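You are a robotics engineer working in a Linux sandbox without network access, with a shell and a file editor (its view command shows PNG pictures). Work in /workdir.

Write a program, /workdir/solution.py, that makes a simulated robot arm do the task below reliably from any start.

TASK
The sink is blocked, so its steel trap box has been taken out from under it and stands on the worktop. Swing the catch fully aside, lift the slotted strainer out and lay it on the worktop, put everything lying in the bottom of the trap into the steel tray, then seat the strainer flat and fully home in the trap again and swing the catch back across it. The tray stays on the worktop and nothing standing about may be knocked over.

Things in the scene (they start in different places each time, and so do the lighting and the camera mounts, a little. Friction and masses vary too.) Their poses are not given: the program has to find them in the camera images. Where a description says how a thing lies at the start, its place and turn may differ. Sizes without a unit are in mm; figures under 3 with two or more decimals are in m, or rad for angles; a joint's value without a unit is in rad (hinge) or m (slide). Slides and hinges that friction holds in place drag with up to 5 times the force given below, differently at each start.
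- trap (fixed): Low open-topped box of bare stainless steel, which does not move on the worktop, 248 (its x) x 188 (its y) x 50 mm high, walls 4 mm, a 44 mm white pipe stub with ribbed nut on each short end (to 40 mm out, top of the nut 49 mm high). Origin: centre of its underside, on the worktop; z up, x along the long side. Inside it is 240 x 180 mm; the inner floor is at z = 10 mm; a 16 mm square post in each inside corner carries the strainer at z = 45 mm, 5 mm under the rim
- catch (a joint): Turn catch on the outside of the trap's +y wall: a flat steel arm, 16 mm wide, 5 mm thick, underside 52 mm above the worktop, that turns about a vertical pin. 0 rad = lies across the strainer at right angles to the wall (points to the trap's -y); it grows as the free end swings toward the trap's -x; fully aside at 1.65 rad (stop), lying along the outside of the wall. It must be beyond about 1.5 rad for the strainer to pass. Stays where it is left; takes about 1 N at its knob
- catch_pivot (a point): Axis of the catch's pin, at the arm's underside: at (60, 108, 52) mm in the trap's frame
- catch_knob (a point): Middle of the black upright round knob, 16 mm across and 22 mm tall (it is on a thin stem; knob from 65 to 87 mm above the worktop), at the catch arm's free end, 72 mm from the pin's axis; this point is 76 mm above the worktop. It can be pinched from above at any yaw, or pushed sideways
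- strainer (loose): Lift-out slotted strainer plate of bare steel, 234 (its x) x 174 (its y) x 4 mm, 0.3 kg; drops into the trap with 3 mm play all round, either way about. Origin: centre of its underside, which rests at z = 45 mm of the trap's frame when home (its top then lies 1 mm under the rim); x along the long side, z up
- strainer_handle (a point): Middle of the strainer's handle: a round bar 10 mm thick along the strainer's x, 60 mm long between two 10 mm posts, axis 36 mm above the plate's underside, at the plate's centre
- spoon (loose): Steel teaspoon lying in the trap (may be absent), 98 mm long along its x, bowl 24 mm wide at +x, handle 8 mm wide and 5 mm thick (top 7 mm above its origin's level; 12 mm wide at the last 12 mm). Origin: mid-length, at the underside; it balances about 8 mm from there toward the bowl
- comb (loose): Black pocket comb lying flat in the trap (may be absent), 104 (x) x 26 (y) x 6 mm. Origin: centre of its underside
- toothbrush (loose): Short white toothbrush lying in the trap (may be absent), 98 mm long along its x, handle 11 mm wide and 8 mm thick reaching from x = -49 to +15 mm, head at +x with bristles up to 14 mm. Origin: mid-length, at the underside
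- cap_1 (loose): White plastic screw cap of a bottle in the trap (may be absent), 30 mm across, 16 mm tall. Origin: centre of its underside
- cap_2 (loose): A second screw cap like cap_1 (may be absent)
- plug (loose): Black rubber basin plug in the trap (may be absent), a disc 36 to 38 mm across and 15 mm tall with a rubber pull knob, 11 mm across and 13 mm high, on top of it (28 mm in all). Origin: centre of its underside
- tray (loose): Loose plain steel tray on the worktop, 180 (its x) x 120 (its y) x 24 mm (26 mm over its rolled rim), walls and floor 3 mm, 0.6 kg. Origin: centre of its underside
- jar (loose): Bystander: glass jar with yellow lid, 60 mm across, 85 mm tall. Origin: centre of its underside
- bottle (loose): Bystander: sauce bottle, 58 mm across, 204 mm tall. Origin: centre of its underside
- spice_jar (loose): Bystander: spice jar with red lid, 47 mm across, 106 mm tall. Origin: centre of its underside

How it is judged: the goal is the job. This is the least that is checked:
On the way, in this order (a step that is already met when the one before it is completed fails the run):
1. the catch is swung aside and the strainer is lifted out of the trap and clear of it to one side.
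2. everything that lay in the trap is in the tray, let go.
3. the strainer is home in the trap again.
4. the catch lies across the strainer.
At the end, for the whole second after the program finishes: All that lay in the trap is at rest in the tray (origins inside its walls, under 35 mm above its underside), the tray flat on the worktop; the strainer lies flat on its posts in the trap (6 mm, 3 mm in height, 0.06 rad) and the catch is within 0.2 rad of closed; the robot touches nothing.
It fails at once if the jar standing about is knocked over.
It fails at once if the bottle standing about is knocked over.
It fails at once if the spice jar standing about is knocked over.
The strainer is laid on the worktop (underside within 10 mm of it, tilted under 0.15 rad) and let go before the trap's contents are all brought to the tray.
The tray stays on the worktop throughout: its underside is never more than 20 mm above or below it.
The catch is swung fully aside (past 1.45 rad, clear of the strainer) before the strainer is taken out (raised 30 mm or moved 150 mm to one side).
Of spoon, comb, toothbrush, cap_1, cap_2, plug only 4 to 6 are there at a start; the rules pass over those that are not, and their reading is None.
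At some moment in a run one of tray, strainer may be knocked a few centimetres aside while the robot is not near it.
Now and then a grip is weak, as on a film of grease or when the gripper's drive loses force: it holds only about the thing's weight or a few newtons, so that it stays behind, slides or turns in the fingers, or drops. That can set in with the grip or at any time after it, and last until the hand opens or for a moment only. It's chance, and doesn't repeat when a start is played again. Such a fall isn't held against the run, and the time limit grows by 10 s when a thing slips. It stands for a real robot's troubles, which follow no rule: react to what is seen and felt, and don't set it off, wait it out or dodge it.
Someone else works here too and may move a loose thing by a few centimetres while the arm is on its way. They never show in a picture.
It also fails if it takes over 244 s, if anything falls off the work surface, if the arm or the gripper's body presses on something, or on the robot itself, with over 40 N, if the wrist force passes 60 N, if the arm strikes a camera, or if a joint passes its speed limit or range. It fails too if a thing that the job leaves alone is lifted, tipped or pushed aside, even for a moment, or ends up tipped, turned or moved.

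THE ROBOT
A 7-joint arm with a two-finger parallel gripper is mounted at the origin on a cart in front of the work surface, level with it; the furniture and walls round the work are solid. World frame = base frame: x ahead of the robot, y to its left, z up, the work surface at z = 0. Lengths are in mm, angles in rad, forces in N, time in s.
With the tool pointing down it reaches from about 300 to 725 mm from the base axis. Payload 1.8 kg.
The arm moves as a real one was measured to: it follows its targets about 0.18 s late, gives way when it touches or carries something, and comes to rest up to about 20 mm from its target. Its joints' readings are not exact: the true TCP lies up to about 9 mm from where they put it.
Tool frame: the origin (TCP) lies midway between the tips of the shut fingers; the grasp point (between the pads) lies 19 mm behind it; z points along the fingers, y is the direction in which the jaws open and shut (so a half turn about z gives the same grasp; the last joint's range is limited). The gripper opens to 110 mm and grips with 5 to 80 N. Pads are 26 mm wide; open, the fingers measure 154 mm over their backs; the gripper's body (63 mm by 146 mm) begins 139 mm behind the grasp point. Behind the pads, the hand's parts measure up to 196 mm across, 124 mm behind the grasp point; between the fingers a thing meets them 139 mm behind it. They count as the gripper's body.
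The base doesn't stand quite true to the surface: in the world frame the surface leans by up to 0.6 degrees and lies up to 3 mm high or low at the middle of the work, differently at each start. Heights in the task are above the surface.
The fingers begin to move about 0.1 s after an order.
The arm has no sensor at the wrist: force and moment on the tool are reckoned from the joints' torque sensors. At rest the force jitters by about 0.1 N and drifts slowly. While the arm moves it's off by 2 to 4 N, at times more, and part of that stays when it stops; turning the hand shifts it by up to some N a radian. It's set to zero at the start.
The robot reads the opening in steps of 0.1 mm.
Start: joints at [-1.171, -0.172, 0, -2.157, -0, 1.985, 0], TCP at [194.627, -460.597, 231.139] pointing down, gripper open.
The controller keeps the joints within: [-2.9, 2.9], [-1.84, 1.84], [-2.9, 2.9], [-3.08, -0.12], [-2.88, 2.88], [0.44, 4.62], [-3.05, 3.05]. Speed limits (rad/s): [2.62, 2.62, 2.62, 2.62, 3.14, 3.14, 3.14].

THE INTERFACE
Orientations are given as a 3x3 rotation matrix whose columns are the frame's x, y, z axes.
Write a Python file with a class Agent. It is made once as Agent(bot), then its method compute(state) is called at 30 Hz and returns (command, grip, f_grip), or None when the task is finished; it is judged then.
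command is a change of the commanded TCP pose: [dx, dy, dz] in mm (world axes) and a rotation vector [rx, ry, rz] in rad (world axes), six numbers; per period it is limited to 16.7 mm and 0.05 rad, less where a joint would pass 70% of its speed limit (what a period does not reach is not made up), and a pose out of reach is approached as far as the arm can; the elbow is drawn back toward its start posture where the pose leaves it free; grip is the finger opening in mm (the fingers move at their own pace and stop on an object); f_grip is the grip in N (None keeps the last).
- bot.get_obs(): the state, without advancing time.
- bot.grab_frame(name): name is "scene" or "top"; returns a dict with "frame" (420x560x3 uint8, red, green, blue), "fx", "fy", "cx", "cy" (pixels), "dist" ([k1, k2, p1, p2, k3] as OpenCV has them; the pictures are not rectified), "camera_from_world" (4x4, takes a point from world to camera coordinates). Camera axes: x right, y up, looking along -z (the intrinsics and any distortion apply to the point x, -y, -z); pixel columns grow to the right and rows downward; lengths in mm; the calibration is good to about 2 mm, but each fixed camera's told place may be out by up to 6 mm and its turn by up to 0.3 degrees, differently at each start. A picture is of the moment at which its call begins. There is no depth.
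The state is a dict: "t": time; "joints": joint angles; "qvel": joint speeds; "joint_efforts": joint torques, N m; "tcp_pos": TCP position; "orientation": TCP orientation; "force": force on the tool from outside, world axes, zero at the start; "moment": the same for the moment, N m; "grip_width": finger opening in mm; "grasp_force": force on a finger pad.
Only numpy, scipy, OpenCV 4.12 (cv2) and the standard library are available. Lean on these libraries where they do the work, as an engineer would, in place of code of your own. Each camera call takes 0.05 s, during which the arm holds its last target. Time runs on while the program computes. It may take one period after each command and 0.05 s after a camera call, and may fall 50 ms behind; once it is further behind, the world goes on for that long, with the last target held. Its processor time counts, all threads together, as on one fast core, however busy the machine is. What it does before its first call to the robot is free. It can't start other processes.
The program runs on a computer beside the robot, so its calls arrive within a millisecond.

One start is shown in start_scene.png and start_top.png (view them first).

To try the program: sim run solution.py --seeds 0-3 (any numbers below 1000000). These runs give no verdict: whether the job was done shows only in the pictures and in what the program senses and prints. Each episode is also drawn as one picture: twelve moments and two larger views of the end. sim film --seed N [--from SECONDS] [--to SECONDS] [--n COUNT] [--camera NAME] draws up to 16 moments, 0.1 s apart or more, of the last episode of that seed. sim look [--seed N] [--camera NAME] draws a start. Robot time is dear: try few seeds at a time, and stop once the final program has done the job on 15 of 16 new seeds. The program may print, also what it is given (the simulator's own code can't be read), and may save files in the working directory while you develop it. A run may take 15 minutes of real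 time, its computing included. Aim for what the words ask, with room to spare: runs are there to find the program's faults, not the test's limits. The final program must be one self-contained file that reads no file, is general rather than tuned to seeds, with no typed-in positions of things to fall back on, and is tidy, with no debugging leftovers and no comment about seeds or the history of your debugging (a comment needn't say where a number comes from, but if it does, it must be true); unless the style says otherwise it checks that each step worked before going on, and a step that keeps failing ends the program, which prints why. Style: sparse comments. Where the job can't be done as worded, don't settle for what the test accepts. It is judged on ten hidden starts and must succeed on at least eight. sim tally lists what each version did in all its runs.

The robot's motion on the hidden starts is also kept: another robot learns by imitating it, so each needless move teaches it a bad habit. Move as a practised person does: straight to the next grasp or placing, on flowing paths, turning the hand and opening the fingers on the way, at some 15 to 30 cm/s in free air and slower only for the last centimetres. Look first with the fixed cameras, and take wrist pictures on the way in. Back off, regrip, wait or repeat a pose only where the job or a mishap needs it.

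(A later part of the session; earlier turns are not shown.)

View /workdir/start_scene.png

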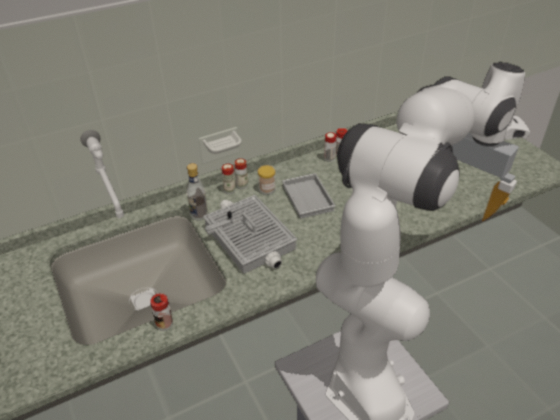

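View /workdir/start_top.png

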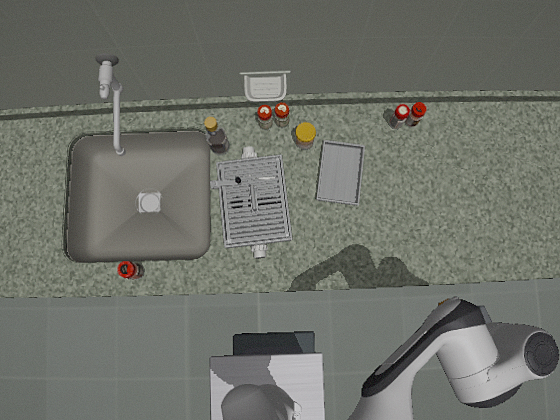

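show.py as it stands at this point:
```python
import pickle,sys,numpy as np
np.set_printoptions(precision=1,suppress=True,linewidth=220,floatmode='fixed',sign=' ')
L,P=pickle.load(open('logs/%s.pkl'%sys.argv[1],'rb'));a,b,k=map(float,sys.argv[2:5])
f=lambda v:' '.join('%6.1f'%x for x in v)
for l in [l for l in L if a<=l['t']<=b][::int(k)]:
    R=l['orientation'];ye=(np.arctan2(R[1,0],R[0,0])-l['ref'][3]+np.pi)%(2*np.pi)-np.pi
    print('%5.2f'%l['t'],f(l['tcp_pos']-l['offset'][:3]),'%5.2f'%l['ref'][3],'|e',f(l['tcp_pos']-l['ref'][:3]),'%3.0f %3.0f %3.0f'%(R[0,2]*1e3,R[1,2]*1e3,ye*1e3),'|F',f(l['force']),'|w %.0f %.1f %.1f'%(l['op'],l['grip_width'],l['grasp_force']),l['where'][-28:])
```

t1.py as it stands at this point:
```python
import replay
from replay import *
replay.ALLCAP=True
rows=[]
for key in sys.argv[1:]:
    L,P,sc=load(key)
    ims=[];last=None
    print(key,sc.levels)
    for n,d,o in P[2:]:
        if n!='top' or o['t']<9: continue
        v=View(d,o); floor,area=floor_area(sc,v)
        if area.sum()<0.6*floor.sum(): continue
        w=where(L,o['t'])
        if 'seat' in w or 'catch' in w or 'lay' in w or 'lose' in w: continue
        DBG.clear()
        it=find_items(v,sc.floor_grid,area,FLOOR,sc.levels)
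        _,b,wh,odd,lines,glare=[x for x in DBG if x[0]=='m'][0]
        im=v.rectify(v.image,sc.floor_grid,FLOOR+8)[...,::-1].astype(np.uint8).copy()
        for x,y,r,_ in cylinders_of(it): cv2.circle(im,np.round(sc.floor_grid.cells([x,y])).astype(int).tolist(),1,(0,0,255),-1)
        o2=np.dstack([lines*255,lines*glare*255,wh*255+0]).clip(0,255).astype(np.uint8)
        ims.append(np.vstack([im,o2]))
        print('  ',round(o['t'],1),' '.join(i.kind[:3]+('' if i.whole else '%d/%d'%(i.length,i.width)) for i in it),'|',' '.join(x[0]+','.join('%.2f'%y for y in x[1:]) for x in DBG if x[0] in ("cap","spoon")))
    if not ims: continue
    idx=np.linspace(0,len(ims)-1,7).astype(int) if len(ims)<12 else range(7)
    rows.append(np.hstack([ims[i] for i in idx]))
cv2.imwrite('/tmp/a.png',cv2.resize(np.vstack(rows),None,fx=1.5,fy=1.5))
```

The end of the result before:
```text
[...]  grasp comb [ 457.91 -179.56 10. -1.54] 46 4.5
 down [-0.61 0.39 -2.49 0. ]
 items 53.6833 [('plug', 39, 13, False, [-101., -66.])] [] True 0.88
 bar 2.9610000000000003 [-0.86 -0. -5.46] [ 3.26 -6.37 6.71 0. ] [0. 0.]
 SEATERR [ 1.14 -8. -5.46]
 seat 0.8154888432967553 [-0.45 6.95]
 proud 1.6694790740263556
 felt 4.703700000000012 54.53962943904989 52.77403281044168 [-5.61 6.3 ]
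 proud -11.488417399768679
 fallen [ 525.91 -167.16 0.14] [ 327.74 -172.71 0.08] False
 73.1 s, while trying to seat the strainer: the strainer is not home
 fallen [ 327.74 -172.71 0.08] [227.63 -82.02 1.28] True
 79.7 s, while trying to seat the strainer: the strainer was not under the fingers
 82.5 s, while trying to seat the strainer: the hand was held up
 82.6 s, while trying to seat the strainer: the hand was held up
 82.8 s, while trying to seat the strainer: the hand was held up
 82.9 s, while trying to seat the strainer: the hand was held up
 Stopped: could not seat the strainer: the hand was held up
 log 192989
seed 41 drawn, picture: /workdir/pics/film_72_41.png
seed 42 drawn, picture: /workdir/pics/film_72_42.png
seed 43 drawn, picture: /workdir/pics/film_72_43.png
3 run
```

```bash
cd /workdir && sim film --seed 43 --from 8 --to 15 --n 12 --camera top; python3 show.py 192989 8.2 11.6 4; python3 t1.py 192989
```

View /workdir/pics/film_72_43.png

View /tmp/a.png

```text
picture: /workdir/pics/part_3_43.png
 8.22  527.0 -167.6   50.7  0.14 |e    1.1   -0.4    0.1   0   1  -3 |F   -4.1   -0.3   -0.4 |w 0 6.1 50.0 _out/lay_strainer/until/tick
 8.35  527.0 -167.6   50.7  0.14 |e    1.1   -0.5    0.1   0   1  -3 |F   -4.1   -0.3   -0.4 |w 0 6.1 50.0 _out/lay_strainer/until/tick
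 8.48  525.6 -166.7   52.6  0.14 |e   -0.3    0.4   -1.7  -3   3  -3 |F   -3.3    1.2   -5.5 |w 0 6.1 50.0 _out/lay_strainer/until/tick
 8.62  524.5 -165.7   68.4  0.14 |e   -1.4    1.4   -4.4 -12   6  -2 |F   -3.3    0.3   -5.4 |w 0 6.1 50.0 _out/lay_strainer/until/tick
 8.75  527.4 -166.0   97.4  0.14 |e    1.5    1.1   -4.1  -5   6  -1 |F   -2.4   -0.8   -4.1 |w 0 6.1 50.0 _out/lay_strainer/until/tick
 8.88  524.3 -160.6  125.9  0.13 |e    0.2    2.3   -3.2   3   5   5 |F   -3.6   -0.5   -2.1 |w 0 6.1 50.0 _out/lay_strainer/until/tick
 9.02  517.0 -145.1  142.3  0.12 |e   -0.7    2.5   -1.2   8   5   6 |F   -1.9   -1.5   -1.5 |w 0 6.1 50.0 _out/lay_strainer/until/tick
 9.15  505.7 -119.2  145.8  0.10 |e   -1.0    2.0    0.8   4   3   5 |F   -2.4   -1.5   -1.6 |w 0 6.1 50.0 _out/lay_strainer/until/tick
 9.28  492.1  -88.6  145.2  0.07 |e   -1.7    1.9    0.2  -4   1   6 |F   -3.7    0.0   -3.7 |w 0 6.1 50.0 _out/lay_strainer/until/tick
 9.47  475.4  -48.0  144.8  0.03 |e   -0.7    0.3   -0.2  -6  -5   6 |F   -3.2    1.1   -3.5 |w 0 6.1 50.0 ay_strainer/lower/until/tick
 9.60  463.4  -19.7  144.9  0.00 |e    0.1   -2.2   -0.1  -3  -5   7 |F   -3.2   -1.6   -3.8 |w 0 6.1 50.0 ay_strainer/lower/until/tick
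 9.73  450.7   12.2  141.5 -0.02 |e    0.1   -0.5   -1.2   2  -4   4 |F   -2.1    1.9   -1.5 |w 0 6.1 50.0 ay_strainer/lower/until/tick
 9.87  440.3   35.7  126.9 -0.04 |e   -0.2   -1.2   -1.7   9  -6   6 |F   -3.4    1.6   -1.4 |w 0 6.1 50.0 _out/lay_strainer/lower/tick
10.00  433.7   46.6  101.9 -0.06 |e   -1.7   -2.5   -0.2   7  -6   4 |F   -3.8    1.0   -2.8 |w 0 6.1 50.0 _out/lay_strainer/lower/tick
10.13  432.5   50.2   73.8 -0.06 |e   -1.9   -1.3    1.0   1   0  -1 |F   -3.1   -0.2   -1.4 |w 0 6.1 50.0 _out/lay_strainer/lower/tick
10.27  433.7   50.5   44.9 -0.06 |e   -0.7   -1.0    0.9  -3   1  -2 |F   -2.7    0.6   -1.9 |w 0 6.1 50.0 _out/lay_strainer/lower/tick
10.40  437.1   53.5   29.5 -0.06 |e    2.0    1.7   -0.1  -1   4   0 |F   -1.4    1.2    2.3 |w 46 6.1 50.0 e/feel_down/lower/until/tick
10.53  438.6   54.2   30.0 -0.06 |e    3.5    2.4    0.4   5   3   2 |F   -4.6    4.9    3.4 |w 46 20.3 3.5 e/feel_down/lower/until/tick
10.67  439.1   52.6   33.7 -0.06 |e    4.0    0.8    4.2   9   2  -1 |F   -2.7   -0.4    0.3 |w 46 44.3 0.0 e/feel_down/lower/until/tick
10.80  437.6   51.2   33.0 -0.06 |e    2.5   -0.6    4.3   6   2  -4 |F   -1.4    0.8    0.9 |w 46 45.8 0.8 r_plate/feel_down/lower/tick
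10.93  437.3   51.8   32.6 -0.06 |e    2.2   -0.0    7.1   5   2  -3 |F   -1.6    1.1    2.5 |w 46 46.0 1.2 r_plate/feel_down/lower/tick
11.07  437.3   52.2   31.1 -0.06 |e    2.2    0.4    9.4   5   3  -1 |F   -1.2    0.6    0.3 |w 46 46.0 0.0 r_plate/feel_down/lower/tick
11.20  434.8   51.3   25.7 -0.06 |e   -0.3   -0.5    7.6  -2   1   1 |F   -3.5    0.6    5.8 |w 46 46.0 3.7 r_plate/feel_down/lower/tick
11.33  435.1   51.5   25.0 -0.06 |e    0.0   -0.4    0.0  -1   0   1 |F   -4.6    0.7    7.9 |w 46 46.0 4.2 er_out/lose_strainer/release
11.47  435.3   51.6   25.2 -0.06 |e    0.2   -0.3    0.2   0  -1   0 |F   -4.7    0.8    6.2 |w 46 46.0 3.6 ainer/stand_aside/until/tick
11.60  435.8   51.3   27.4 -0.06 |e    0.6   -0.5    2.4   2  -1  -0 |F   -3.7    0.1   -0.2 |w 46 46.0 0.2 ainer/stand_aside/until/tick
192989 Levels(black=np.float32(60.59375), steel=array([174.7, 170.8, 172.8], dtype=float32), white=array([198.3, 198.2, 203.4], dtype=float32))
   14.9 plu com cap cap | 
   23.9 plu com cap cap | 
   30.4 plu plu com81/27 cap cap | 
   39.1 com cap cap | 
   43.2 plu cap | 
   44.1 com cap | 
   49.0 plu plu com49/27 | 
   52.8 too72/20 | 
   53.6 plu38/12 | 
   55.8  | 
   56.3  | 
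   60.0  | 
   80.3 too spo | spoon0.79,2.24
   80.8 too spo | spoon0.79,2.24
   81.5 too spo | spoon0.80,2.25
```

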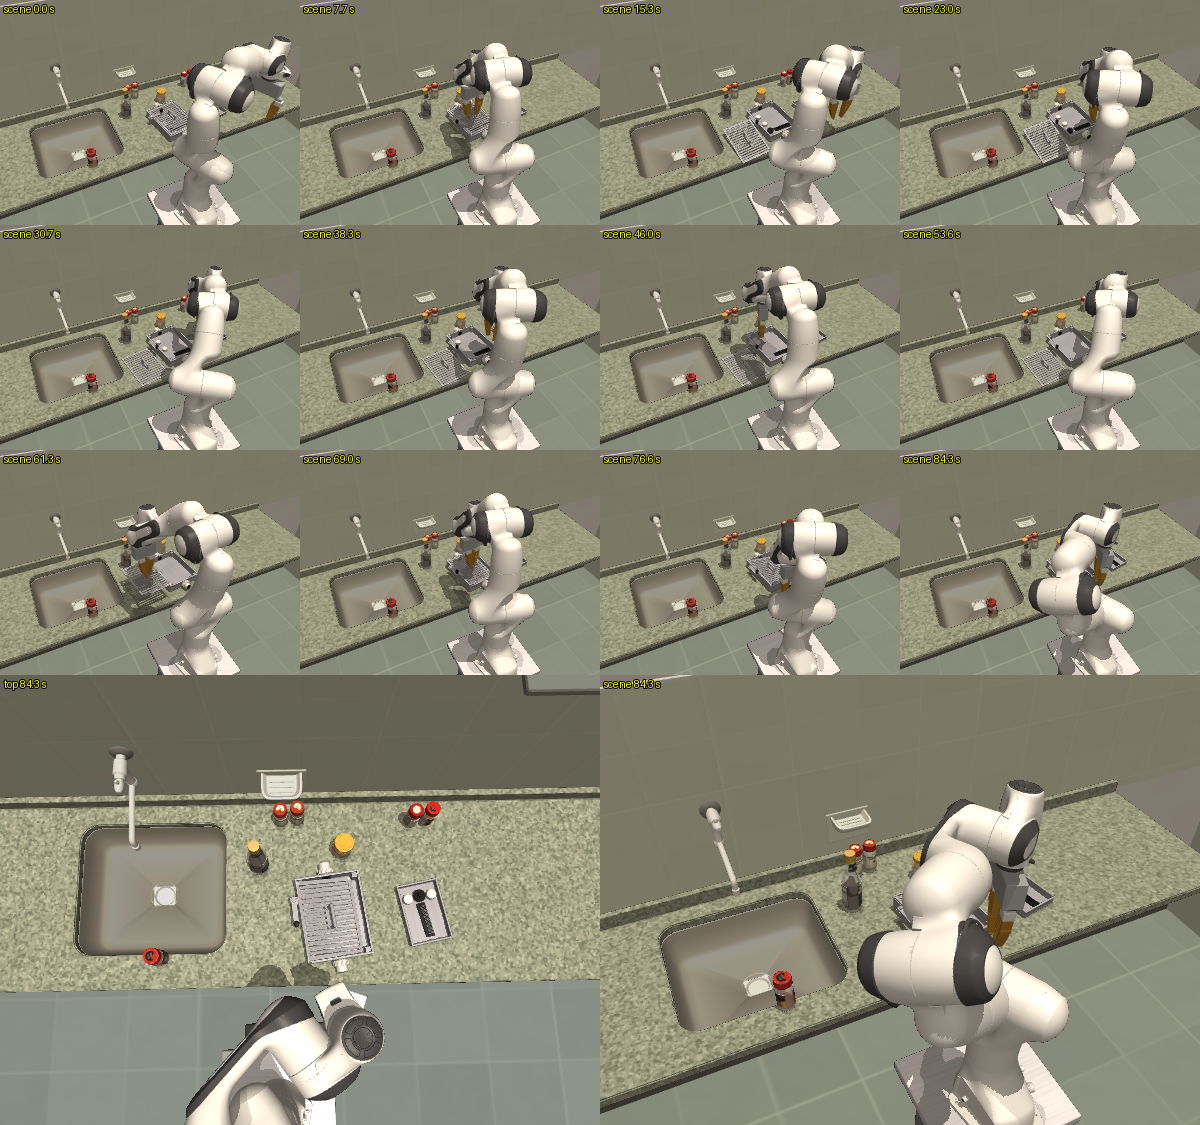

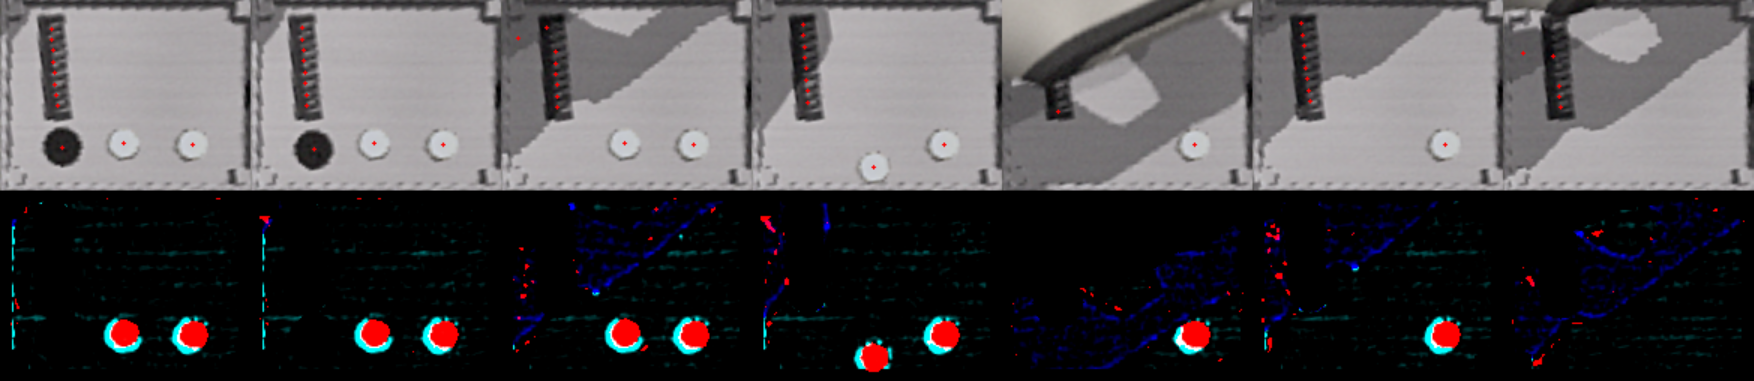

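View /workdir/pics/part_3_43.png

```bash
cd /workdir && sim film --seed 43 --from 9.2 --to 11.4 --n 9 --camera scene
```

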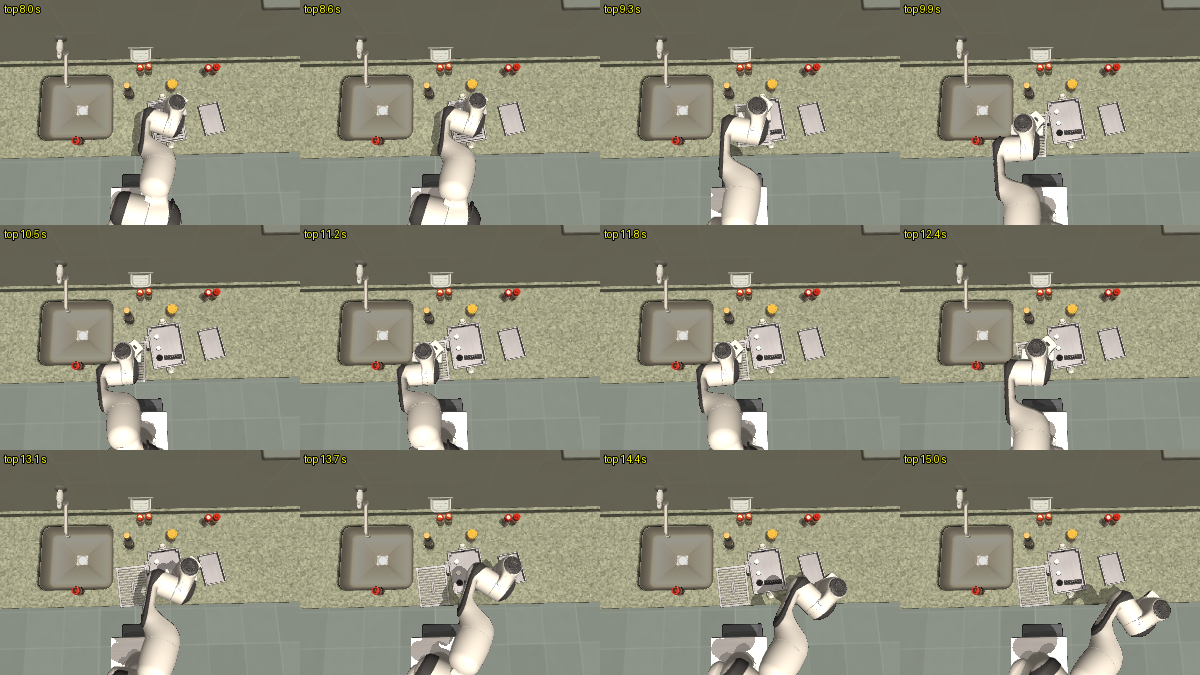

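```text
picture: /workdir/pics/part_4_43.png
```

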